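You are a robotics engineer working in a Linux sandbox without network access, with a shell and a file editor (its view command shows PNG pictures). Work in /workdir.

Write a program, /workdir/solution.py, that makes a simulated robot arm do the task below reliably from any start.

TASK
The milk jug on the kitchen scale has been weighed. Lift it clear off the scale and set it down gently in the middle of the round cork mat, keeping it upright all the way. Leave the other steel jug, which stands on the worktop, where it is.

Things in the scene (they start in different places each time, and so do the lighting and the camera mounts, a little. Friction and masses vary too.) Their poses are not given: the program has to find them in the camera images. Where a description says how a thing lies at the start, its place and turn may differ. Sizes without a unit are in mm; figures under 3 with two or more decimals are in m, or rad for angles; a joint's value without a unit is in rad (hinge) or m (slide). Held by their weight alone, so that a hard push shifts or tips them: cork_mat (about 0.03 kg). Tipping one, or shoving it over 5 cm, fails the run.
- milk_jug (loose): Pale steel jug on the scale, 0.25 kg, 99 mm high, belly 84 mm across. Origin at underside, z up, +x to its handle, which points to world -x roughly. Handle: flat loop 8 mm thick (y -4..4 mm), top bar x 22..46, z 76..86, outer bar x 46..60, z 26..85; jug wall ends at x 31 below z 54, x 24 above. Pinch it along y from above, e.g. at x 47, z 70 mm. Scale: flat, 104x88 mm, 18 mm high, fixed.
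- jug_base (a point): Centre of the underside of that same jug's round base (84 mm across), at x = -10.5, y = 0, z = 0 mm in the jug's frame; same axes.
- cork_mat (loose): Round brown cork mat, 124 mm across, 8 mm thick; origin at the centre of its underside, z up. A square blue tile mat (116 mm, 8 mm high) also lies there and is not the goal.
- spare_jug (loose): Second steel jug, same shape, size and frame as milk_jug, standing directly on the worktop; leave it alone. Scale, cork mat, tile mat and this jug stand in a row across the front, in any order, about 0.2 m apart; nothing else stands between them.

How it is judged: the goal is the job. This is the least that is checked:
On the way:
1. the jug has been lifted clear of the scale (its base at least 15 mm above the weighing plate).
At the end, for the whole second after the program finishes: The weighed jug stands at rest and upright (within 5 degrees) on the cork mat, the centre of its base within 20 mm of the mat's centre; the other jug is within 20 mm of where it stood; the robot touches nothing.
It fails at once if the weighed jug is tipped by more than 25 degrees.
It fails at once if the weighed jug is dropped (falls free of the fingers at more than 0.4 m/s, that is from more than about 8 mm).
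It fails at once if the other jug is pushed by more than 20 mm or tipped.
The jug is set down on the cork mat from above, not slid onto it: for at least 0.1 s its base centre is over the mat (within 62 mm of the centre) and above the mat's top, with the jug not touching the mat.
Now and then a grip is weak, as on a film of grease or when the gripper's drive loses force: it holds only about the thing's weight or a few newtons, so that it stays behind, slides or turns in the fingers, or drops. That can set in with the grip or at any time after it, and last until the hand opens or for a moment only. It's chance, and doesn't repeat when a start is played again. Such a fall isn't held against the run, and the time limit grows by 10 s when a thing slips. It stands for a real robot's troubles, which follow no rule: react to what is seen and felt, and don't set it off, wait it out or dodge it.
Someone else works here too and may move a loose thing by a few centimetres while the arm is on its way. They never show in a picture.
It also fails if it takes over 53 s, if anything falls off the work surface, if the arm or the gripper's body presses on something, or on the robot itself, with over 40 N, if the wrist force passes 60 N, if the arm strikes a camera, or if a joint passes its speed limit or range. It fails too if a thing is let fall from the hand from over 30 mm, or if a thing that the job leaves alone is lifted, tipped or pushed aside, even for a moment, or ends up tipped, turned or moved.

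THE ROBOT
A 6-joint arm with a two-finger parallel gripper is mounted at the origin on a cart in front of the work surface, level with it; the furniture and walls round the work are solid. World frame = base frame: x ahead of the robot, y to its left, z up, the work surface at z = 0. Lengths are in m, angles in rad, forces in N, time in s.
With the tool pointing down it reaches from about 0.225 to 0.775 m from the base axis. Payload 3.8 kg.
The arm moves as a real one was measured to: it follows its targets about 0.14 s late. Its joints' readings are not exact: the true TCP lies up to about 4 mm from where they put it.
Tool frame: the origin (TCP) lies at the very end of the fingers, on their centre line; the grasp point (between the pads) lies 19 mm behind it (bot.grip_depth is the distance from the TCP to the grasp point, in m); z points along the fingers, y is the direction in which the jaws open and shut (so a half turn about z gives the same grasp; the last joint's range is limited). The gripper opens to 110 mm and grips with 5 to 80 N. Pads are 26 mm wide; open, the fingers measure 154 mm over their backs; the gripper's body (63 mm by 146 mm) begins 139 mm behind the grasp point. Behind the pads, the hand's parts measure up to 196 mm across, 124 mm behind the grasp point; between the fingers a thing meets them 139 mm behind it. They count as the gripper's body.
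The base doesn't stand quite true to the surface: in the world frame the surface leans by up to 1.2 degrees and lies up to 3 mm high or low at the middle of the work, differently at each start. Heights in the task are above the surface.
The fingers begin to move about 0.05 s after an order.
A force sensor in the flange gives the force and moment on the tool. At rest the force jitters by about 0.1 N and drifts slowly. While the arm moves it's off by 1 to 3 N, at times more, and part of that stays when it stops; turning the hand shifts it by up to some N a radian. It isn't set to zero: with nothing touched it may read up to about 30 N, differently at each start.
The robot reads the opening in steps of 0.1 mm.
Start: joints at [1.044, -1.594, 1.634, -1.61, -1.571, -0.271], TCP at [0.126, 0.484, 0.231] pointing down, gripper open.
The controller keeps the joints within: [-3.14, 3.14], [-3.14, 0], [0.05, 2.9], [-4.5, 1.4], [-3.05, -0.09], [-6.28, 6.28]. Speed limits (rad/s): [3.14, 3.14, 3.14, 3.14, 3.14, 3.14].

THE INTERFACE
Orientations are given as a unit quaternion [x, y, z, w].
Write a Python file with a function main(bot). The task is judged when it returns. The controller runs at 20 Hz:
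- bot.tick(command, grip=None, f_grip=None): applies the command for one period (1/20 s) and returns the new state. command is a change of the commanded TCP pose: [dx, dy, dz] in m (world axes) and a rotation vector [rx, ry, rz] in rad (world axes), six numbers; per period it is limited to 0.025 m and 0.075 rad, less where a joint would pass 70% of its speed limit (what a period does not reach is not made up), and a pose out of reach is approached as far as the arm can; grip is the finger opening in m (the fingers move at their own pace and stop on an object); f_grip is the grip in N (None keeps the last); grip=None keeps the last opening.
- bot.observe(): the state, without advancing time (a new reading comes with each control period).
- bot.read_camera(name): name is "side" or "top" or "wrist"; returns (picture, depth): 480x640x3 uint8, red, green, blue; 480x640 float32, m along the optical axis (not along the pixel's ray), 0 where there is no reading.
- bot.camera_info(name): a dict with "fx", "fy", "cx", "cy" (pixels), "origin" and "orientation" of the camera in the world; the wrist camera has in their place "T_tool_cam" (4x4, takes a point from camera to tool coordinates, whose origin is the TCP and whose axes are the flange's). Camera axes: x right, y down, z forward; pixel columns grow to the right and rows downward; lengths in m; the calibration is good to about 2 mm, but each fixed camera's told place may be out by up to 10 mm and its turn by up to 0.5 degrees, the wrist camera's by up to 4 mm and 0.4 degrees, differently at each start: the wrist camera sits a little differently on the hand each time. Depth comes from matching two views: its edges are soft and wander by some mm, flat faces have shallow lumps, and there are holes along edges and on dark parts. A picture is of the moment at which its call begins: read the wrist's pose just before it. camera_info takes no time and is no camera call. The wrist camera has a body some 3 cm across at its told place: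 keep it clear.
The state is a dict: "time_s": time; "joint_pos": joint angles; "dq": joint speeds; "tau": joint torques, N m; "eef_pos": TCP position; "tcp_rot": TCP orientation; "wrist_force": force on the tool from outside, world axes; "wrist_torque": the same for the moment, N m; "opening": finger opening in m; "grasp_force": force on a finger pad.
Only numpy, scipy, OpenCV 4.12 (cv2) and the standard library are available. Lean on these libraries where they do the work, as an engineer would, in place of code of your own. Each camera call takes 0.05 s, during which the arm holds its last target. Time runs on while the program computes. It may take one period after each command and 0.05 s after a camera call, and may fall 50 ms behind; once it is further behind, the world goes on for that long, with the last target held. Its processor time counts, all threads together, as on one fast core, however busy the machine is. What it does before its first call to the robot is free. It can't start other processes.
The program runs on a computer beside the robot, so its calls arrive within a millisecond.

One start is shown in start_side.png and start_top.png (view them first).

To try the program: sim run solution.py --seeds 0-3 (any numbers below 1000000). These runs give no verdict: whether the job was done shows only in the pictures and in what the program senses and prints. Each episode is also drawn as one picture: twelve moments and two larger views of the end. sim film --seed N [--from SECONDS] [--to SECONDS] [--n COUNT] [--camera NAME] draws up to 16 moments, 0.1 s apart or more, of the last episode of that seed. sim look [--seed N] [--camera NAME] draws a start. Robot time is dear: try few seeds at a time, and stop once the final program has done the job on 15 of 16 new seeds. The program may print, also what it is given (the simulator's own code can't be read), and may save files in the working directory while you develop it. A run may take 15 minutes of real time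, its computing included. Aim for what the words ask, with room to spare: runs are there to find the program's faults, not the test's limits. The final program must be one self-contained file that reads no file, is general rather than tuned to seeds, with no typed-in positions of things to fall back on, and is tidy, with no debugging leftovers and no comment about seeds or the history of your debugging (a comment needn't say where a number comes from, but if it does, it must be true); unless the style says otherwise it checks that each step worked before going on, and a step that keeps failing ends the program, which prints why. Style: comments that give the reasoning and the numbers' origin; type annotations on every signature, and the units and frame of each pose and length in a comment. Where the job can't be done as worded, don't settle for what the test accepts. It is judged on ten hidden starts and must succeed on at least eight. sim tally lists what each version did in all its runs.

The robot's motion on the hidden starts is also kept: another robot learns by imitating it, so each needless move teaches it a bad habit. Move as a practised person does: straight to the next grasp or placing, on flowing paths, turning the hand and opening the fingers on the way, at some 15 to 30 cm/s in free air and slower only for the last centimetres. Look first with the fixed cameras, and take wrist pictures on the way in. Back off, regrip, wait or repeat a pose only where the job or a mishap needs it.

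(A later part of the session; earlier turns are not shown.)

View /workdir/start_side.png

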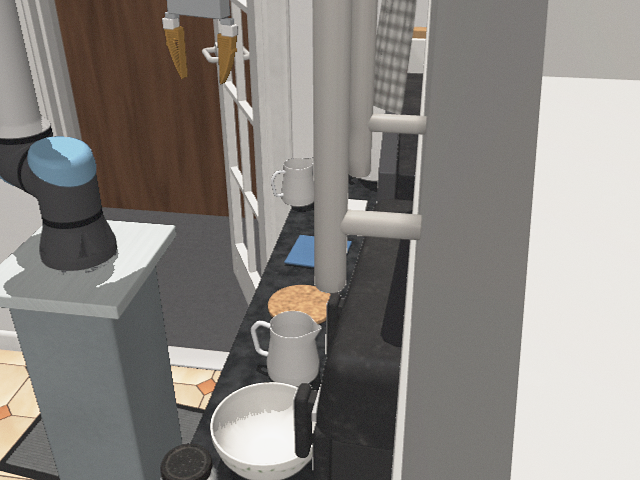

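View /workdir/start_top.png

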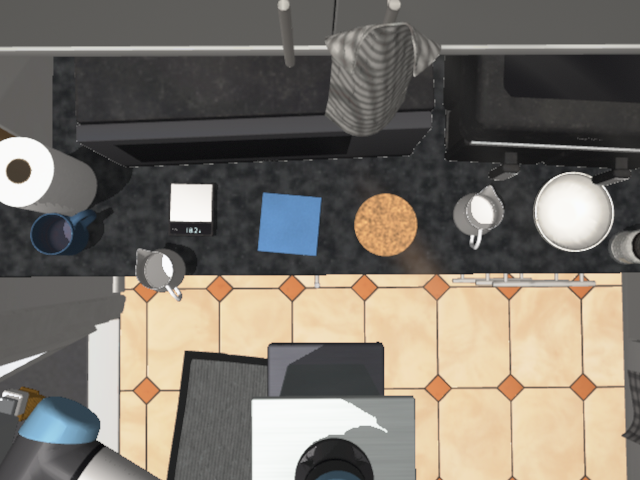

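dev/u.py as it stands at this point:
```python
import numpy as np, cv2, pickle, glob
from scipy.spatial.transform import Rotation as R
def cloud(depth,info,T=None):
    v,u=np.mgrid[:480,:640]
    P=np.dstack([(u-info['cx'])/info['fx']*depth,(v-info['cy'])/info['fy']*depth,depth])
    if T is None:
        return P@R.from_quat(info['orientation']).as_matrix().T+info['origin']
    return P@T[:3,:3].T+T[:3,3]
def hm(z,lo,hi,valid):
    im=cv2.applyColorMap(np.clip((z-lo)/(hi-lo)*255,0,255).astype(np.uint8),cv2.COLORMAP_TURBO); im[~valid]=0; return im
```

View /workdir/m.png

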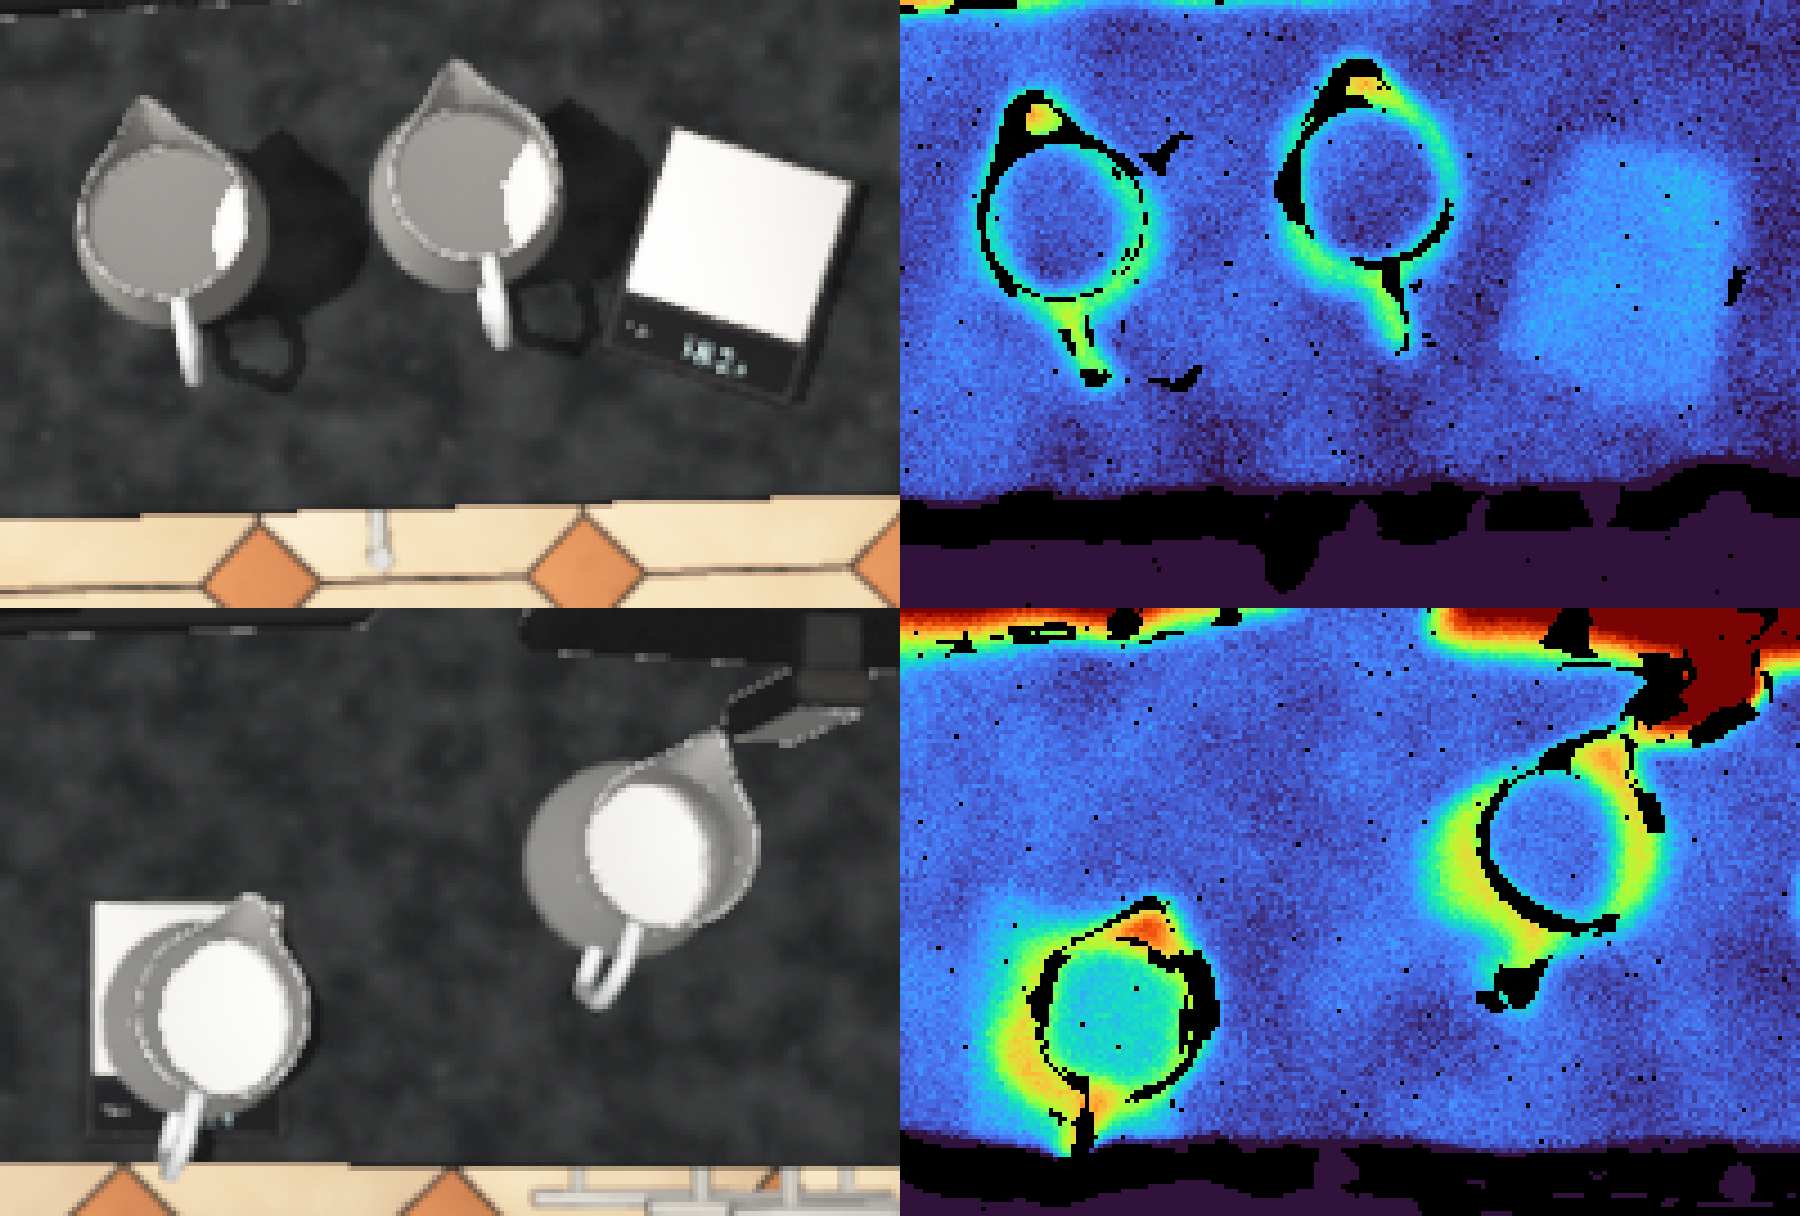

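```bash
cd /workdir; python3 -c "
import sys; sys.path.insert(0,'dev')
from u import *
def ray(i,u,v,z):
    d=R.from_quat(i['orientation']).apply([(u-i['cx'])/i['fx'],(v-i['cy'])/i['fy'],1]); return i['origin']+d*(z-i['origin'][2])/d[2]
F=sorted(glob.glob('dev/probe_*.pkl'))
i=pickle.load(open(F[0],'rb'))[0]['top_info']; print(ray(i,245+497/4.5,165+320/4.5,.085),ray(i,245+457/4.5,165+62/4.5,.1))
i=pickle.load(open(F[1],'rb'))[0]['top_info']; print(ray(i,350+185/4.5,165+(1140-607)/4.5,.103),ray(i,350+252/4.5,165+(897-607)/4.5,.118))
"
cat > dev/probe2.py <<'E'
import numpy as np, pickle, time
from scipy.spatial.transform import Rotation as R
def main(bot):
    out=[]; s=bot.observe(); p=s['eef_pos'].copy(); r=R.from_quat(s['tcp_rot'])
    def snap(c):
        s=bot.observe(); out.append((c,s,bot.read_camera(c),bot.camera_info(c)))
    snap('top')
    def go(q,yaw,n,g=None,every=5):
        nonlocal p,r
        r1=R.from_euler('z',yaw)*R.from_euler('y',np.pi); dv=(r1*r.inv()).as_rotvec(); d=np.array(q)-p
        u=np.linspace(0,1,n+1); w=np.diff(3*u**2-2*u**3)
        for k in range(n):
            bot.tick(np.r_[d*w[k],dv*w[k]],g)
            if k%every==every-1: snap('wrist')
        p=np.array(q); r=r1
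    go([.42,0,.22],0,50)
    snap('top')
    go([.44,0,.14],0,20,.05)
    for k in range(10): bot.tick([0]*6)
    snap('wrist'); snap('top'); snap('side')
    pickle.dump(out,open('dev/fly_%d.pkl'%time.time_ns(),'wb'))
E
sim run dev/probe2.py --seeds 2
```

```text
[ 0.47381447 -0.01878576  0.085     ] [ 0.57991477 -0.00533799  0.1       ]
[ 0.40424435 -0.06848163  0.103     ] [ 0.5006659  -0.09429074  0.118     ]
seed 2: ran (6.32 s, 0.07 s of it while the program computed)
  peaks (forces smoothed over 0.04 s; joint_speed as a share of its limit): {'wrist_N': 2.45, 'joint_speed': 0.3}
seed 2 drawn, picture: /workdir/pics/film_3_2.png
1 run
```

```bash
cd /workdir; cat >> dev/u.py <<'E'
def pose(c,s,i):
    T=np.eye(4)
    if c=='wrist':
        T[:3,:3]=R.from_quat(s['tcp_rot']).as_matrix(); T[:3,3]=s['eef_pos']; return T@i['T_tool_cam']
    T[:3,:3]=R.from_quat(i['orientation']).as_matrix(); T[:3,3]=i['origin']; return T
def grid(I,n,f=1):
    I=list(I)
    while len(I)%n: I.append(I[0]*0)
    return cv2.resize(np.vstack([np.hstack(I[i:i+n]) for i in range(0,len(I),n)]),None,fx=f,fy=f,interpolation=cv2.INTER_AREA)
E
python3 -c "
import sys; sys.path.insert(0,'dev')
from u import *
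o=pickle.load(open(sorted(glob.glob('dev/fly_*'))[-1],'rb'))
I=[]
for c,s,(im,d),i in o:
    im=im[...,::-1].copy(); cv2.putText(im,'%.2f %s'%(s['time_s'],s['eef_pos'].round(2)),(5,25),0,.8,(0,255,255),2); I.append(im)
cv2.imwrite('m.png',grid(I,5,.6))
I=[]
for c,s,(im,d),i in (o[10],o[-3]):
    I+=[im[...,::-1],hm(cloud(d,i,pose(c,s,i))[...,2],-.01,.12,d>0)]
cv2.imwrite('m2.png',grid(I,2,1.4))
"
```

View /workdir/m.png

View /workdir/m2.png

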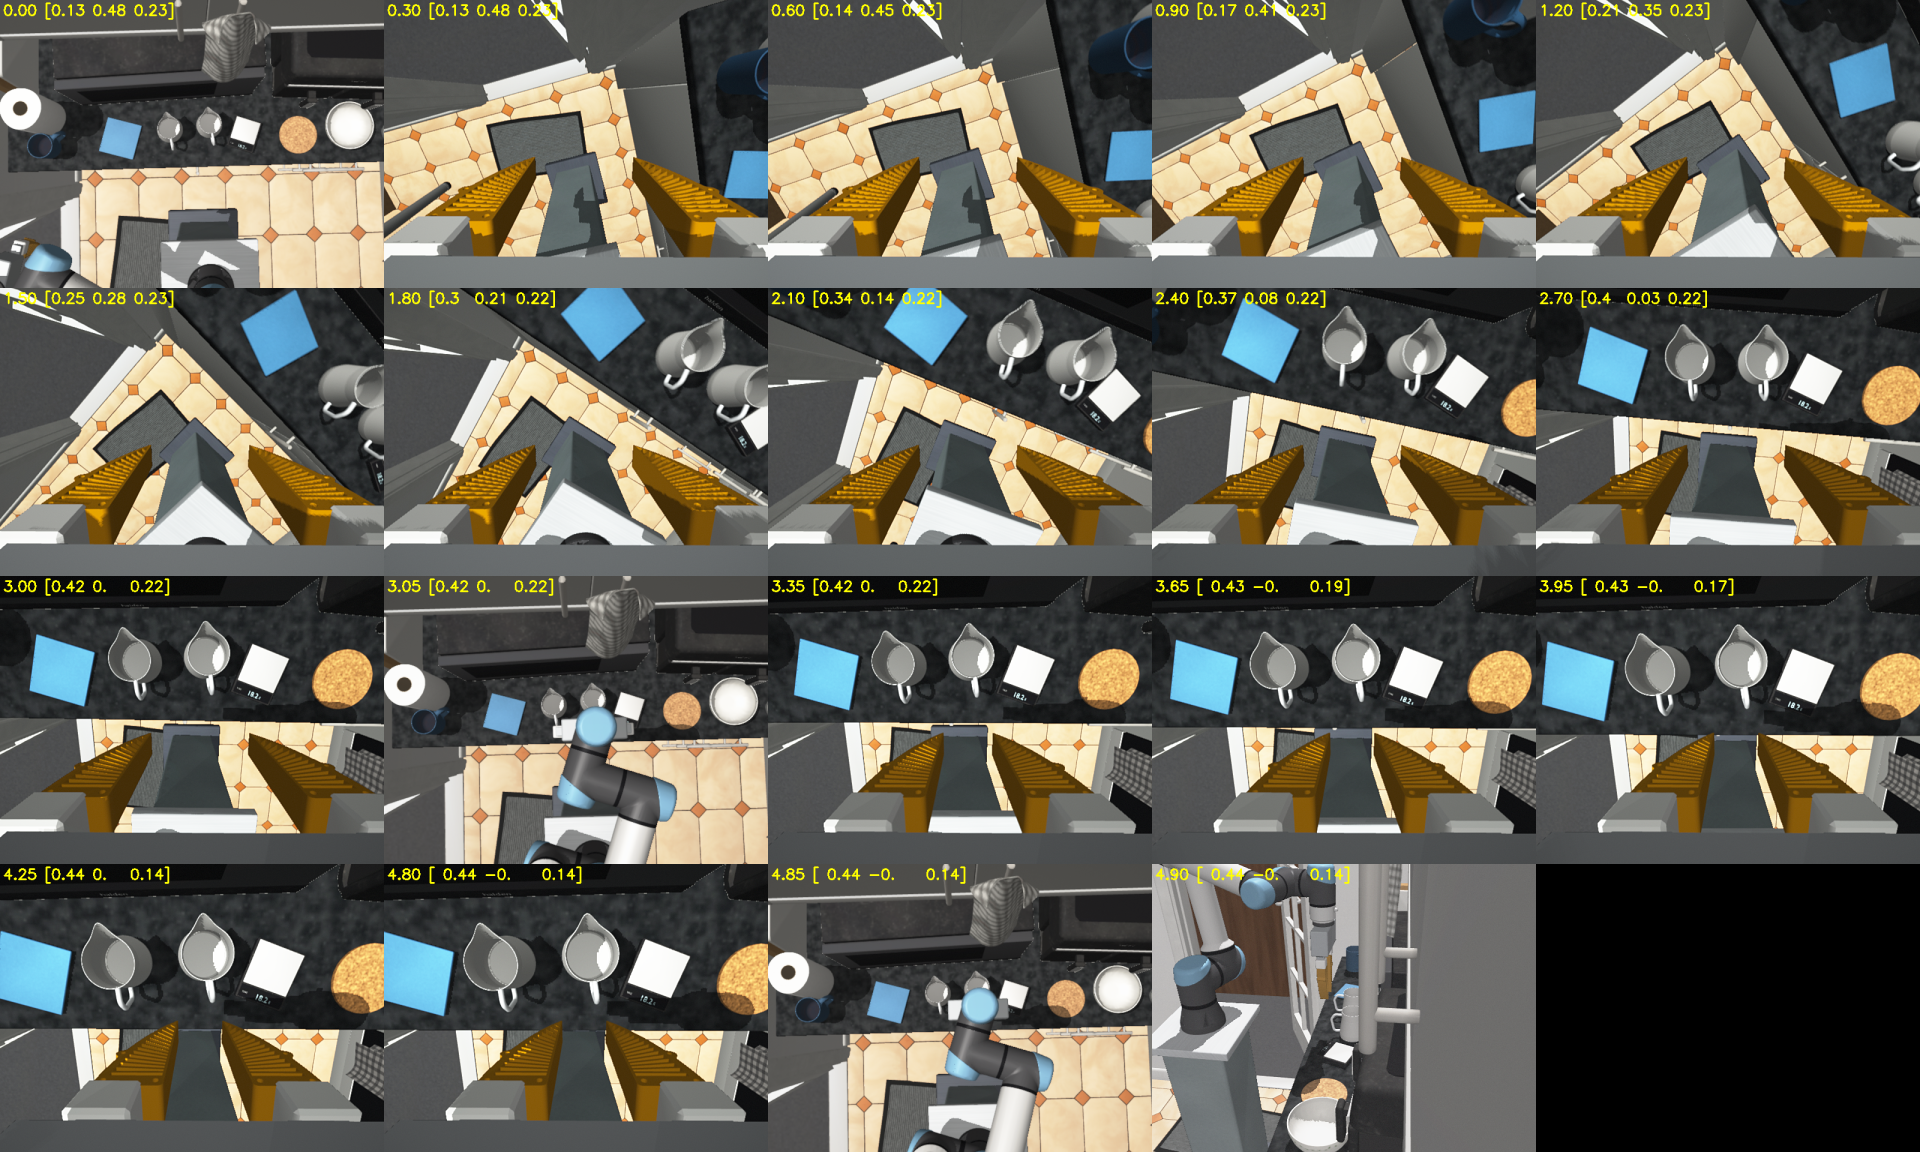

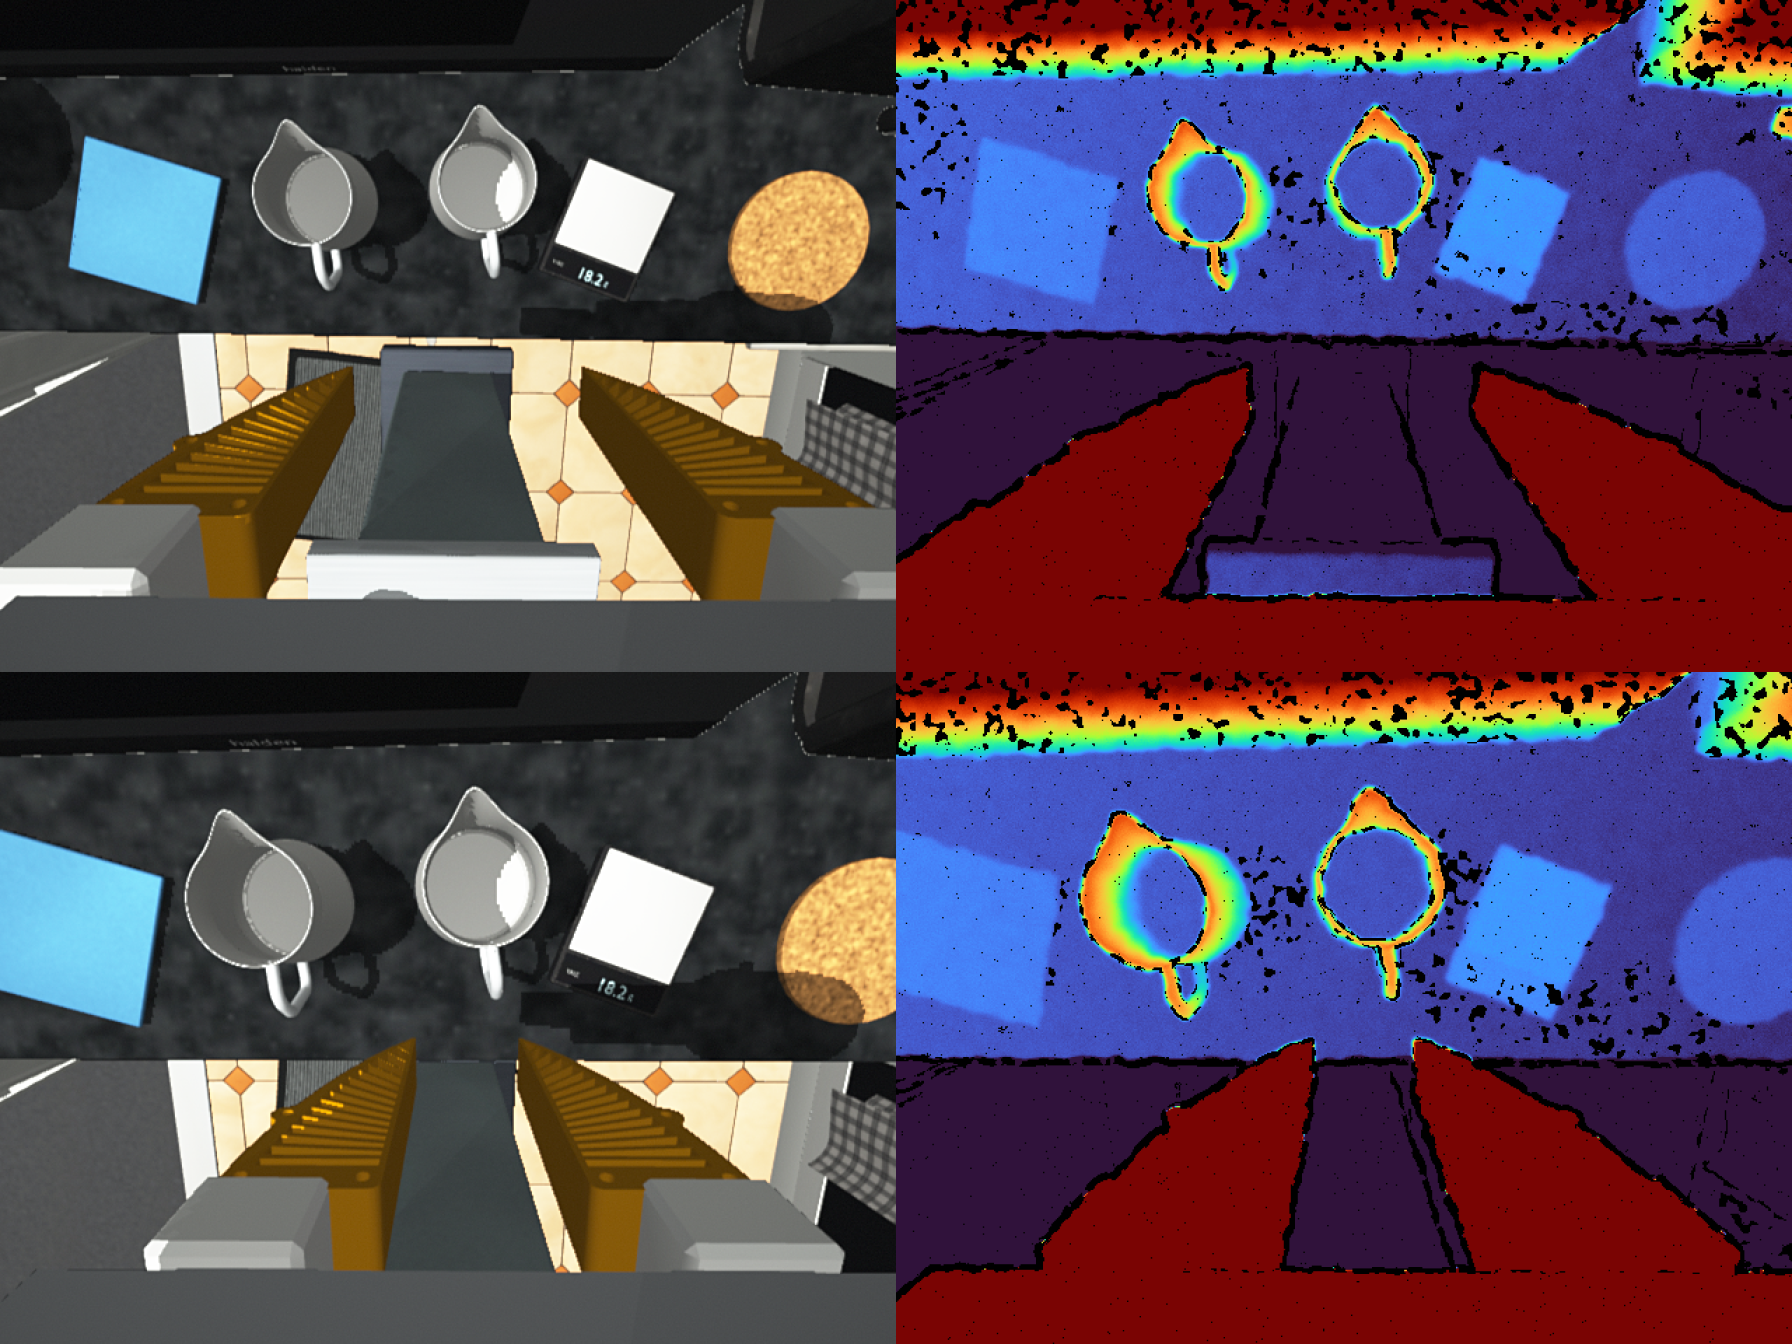

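```bash
cd /workdir; python3 -c "
import sys; sys.path.insert(0,'dev')
from u import *
from scipy.optimize import least_squares
o=pickle.load(open(sorted(glob.glob('dev/fly_*'))[-1],'rb'))
img=np.zeros((700,1500,3),np.uint8)
for k in (7,8,9,10,14,-3):
  c,s,(im,d),i=o[k]
  P=cloud(d,i,pose(c,s,i)); ok=(d>0)
  w=ok&(im.max(2)<70)&(abs(P[...,2])<.02)&(P[...,0]>.42)&(P[...,0]<.59)
  A=np.c_[P[w][:,:2],np.ones(w.sum())]; co=np.linalg.lstsq(A,P[w][:,2],rcond=None)[0]
  for _ in range(3):
    g=abs(A@co-P[w][:,2])<.003; co=np.linalg.lstsq(A[g],P[w][g,2],rcond=None)[0]
  n=np.r_[-co[:2],1]; n/=np.linalg.norm(n); Rm=R.align_vectors([[0,0,1]],[n])[0].as_matrix()
  Q=(P[ok&(im.max(2)>70)]-[0,0,co[2]])@Rm.T
  for c0 in ((.53,-.01),(.515,.115)):
    c0=np.array(c0)
    for _ in range(3):
      q=Q[(np.linalg.norm(Q[:,:2]-c0,axis=1)<.05)&(Q[:,2]>.06)&(Q[:,2]<.11)]
      r=least_squares(lambda x:np.linalg.norm(q[:,:2]-x[:2],axis=1)-x[2],np.r_[c0,.035],loss='cauchy',f_scale=.002); c0=r.x[:2]
    q=Q[(np.linalg.norm(Q[:,:2]-c0,axis=1)<.075)&(Q[:,2]>-.01)&(Q[:,2]<.13)]-np.r_[c0,0]
    rr=np.hypot(q[:,0],q[:,1]); h=q[(rr>.05)&(q[:,0]<0)&(q[:,2]>.06)]; a=np.median(np.arctan2(-h[:,1],-h[:,0]))+np.pi
    print(k,co.round(4),r.x.round(4),np.degrees(a-np.pi).round(1))
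    q=R.from_euler('z',-a).apply(q); an=np.degrees(abs(np.arctan2(q[:,1],q[:,0])))
    for j,(m,X) in enumerate((((an>30)&(an<120),rr),(abs(q[:,1])<.005,q[:,0]+.08))):
      img[(650-q[m,2]*5000).astype(int).clip(0,699),(X[m]*5000).astype(int)+j*400]=255
    m=q[:,2]>.08; img[(350-q[m,1]*2000).astype(int),(1340+q[m,0]*2000).astype(int)]=255
for z in range(0,13): cv2.line(img,(0,650-z*50),(1200,650-z*50),(0,90,0))
for z in range(0,25): cv2.line(img,(z*50,0),(z*50,700),(0,90,0))
cv2.imwrite('m2.png',img)
"
for s in $(seq 28 127); do sim look --seed $s --camera top; done >/dev/null; python3 -c "
import sys; sys.path.insert(0,'dev')
from u import *
I=[]
for k in range(28,128):
    im=cv2.imread(f'pics/look_{k+2}.png')[140:320]
    m=((im.min(2)>95)&(im.max(2).astype(int)-im.min(2)<25)).astype(np.uint8); m[:,:105]=0; m[:,528:]=0; m[140:]=0
    n=(cv2.connectedComponentsWithStats(m)[2][1:,4]>900).sum()
    if n!=2: cv2.putText(im,str(k),(5,20),0,.7,(0,255,255),2); I.append(im)
print(len(I)); cv2.imwrite('m.png',grid(I,3))"
```

View /workdir/m2.png

View /workdir/m.png

```text
7 [ 0.0047  0.0128 -0.0023] [ 0.5203 -0.0109  0.0339] 9.4
7 [ 0.0047  0.0128 -0.0023] [0.5095 0.1165 0.0343] 7.8
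8 [ 0.0047  0.0125 -0.0024] [ 0.5212 -0.0106  0.0339] 8.9
8 [ 0.0047  0.0125 -0.0024] [0.5103 0.1167 0.0349] 8.1
9 [ 0.0046  0.0124 -0.0024] [ 0.5225 -0.01    0.0342] 9.3
9 [ 0.0046  0.0124 -0.0024] [0.5114 0.1168 0.0345] 8.3
10 [ 0.0042  0.0124 -0.0021] [ 0.5227 -0.0091  0.0349] 9.1
10 [ 0.0042  0.0124 -0.0021] [0.5116 0.1174 0.0342] 8.1
14 [ 0.004   0.0125 -0.0023] [ 0.5231 -0.0087  0.035 ] 9.5
14 [ 0.004   0.0125 -0.0023] [0.5119 0.1174 0.0343] 7.7
-3 [ 0.0046  0.0124 -0.0026] [ 0.5231 -0.0092  0.0347] 8.9
-3 [ 0.0046  0.0124 -0.0026] [0.5118 0.1176 0.034 ] 8.5
13
```

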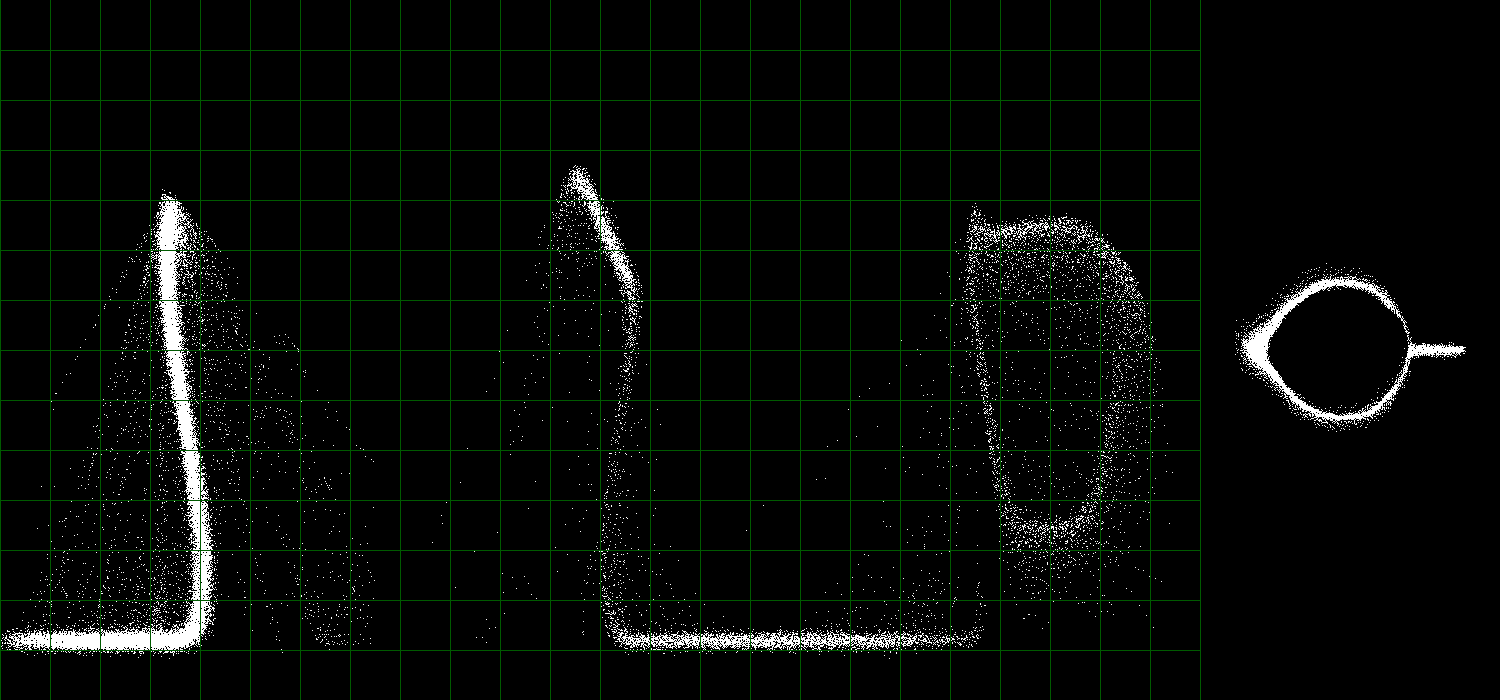

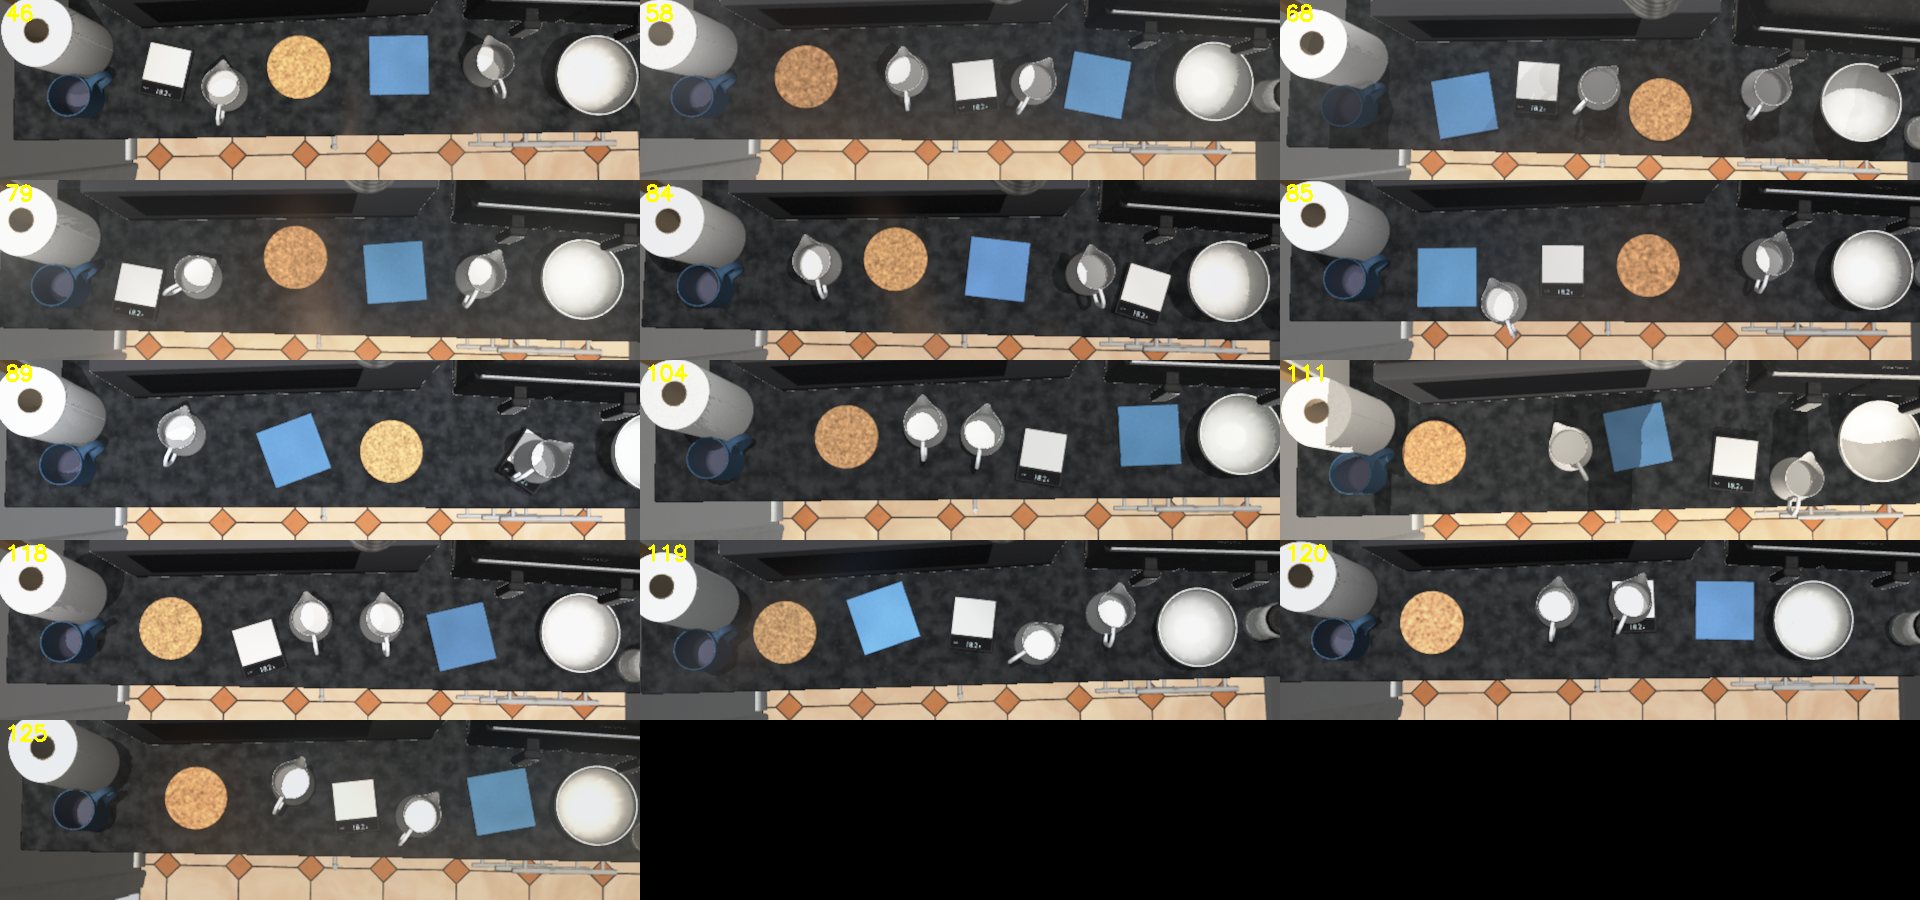

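```bash
cd /workdir; cat > dev/probe3.py <<'E'
import pickle, time
def main(bot):
    s=bot.observe(); pickle.dump([('top',s,bot.read_camera('top'),bot.camera_info('top'))],open('dev/top_tmp.pkl','wb'))
E
for s in 7 11 14 20 23 25 58 85 89 111 125; do sim run dev/probe3.py --seeds $s | head -1; mv dev/top_tmp.pkl dev/top_$s.pkl; done
sed -e 's/go(\[.42,0,.22\],0,50)/go([.40,-.2,.22],0,60,every=20)/; s/go(\[.44,0,.14\],0,20,.05)/go([.42,-.31,.14],0,20,.008)/' dev/probe2.py > dev/probe4.py; sim run dev/probe4.py --seeds 17
python3 -c "
import sys; sys.path.insert(0,'dev')
from u import *
o=pickle.load(open(sorted(glob.glob('dev/fly_*'))[-1],'rb'))
I=[]
for c,s,(im,d),i in (o[3],o[-3]):
    I+=[im[...,::-1],hm(cloud(d,i,pose(c,s,i))[...,2],-.01,.25,d>0)]
V=np.zeros((480,1280,3),np.uint8)
for c,s,(im,d),i in o:
    if c=='side': continue
    P=cloud(d,i,pose(c,s,i))[d>0]; P=P[(P[:,0]>.45)&(P[:,0]<.65)&(P[:,1]<-.2)&(P[:,1]>-.38)&(P[:,2]>-.02)&(P[:,2]<.21)]
    col=(255,255,255) if c=='wrist' else (0,0,255)
    V[(440-P[:,2]*2000).astype(int),((P[:,0]-.45)*2000).astype(int)]=col
    P=P[P[:,2]>.05]; V[((.65-P[:,0])*2000).astype(int),(640+(-.2-P[:,1])*2000).astype(int)]=col
for k in range(0,1280,100): cv2.line(V,(k,0),(k,480),(0,90,0)); cv2.line(V,(0,440-k),(600,440-k),(0,90,0)); cv2.line(V,(640,k),(1280,k),(0,90,0))
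cv2.imwrite('m2.png',np.vstack([grid(I,2),V]))
"
```

View /workdir/m2.png

```text
seed 7: ran (1.35 s)
seed 11: ran (1.35 s)
seed 14: ran (1.35 s)
seed 20: ran (1.35 s)
seed 23: ran (1.35 s)
seed 25: ran (1.35 s)
seed 58: ran (1.35 s)
seed 85: ran (1.35 s)
seed 89: ran (1.35 s)
seed 111: ran (1.35 s)
seed 125: ran (1.35 s)
seed 17: ran (6.45 s, 0.05 s of it while the program computed)
  peaks (forces smoothed over 0.04 s; joint_speed as a share of its limit): {'wrist_N': 2.54, 'joint_speed': 0.41}
seed 17 drawn, picture: /workdir/pics/film_15_17.png
1 run
```

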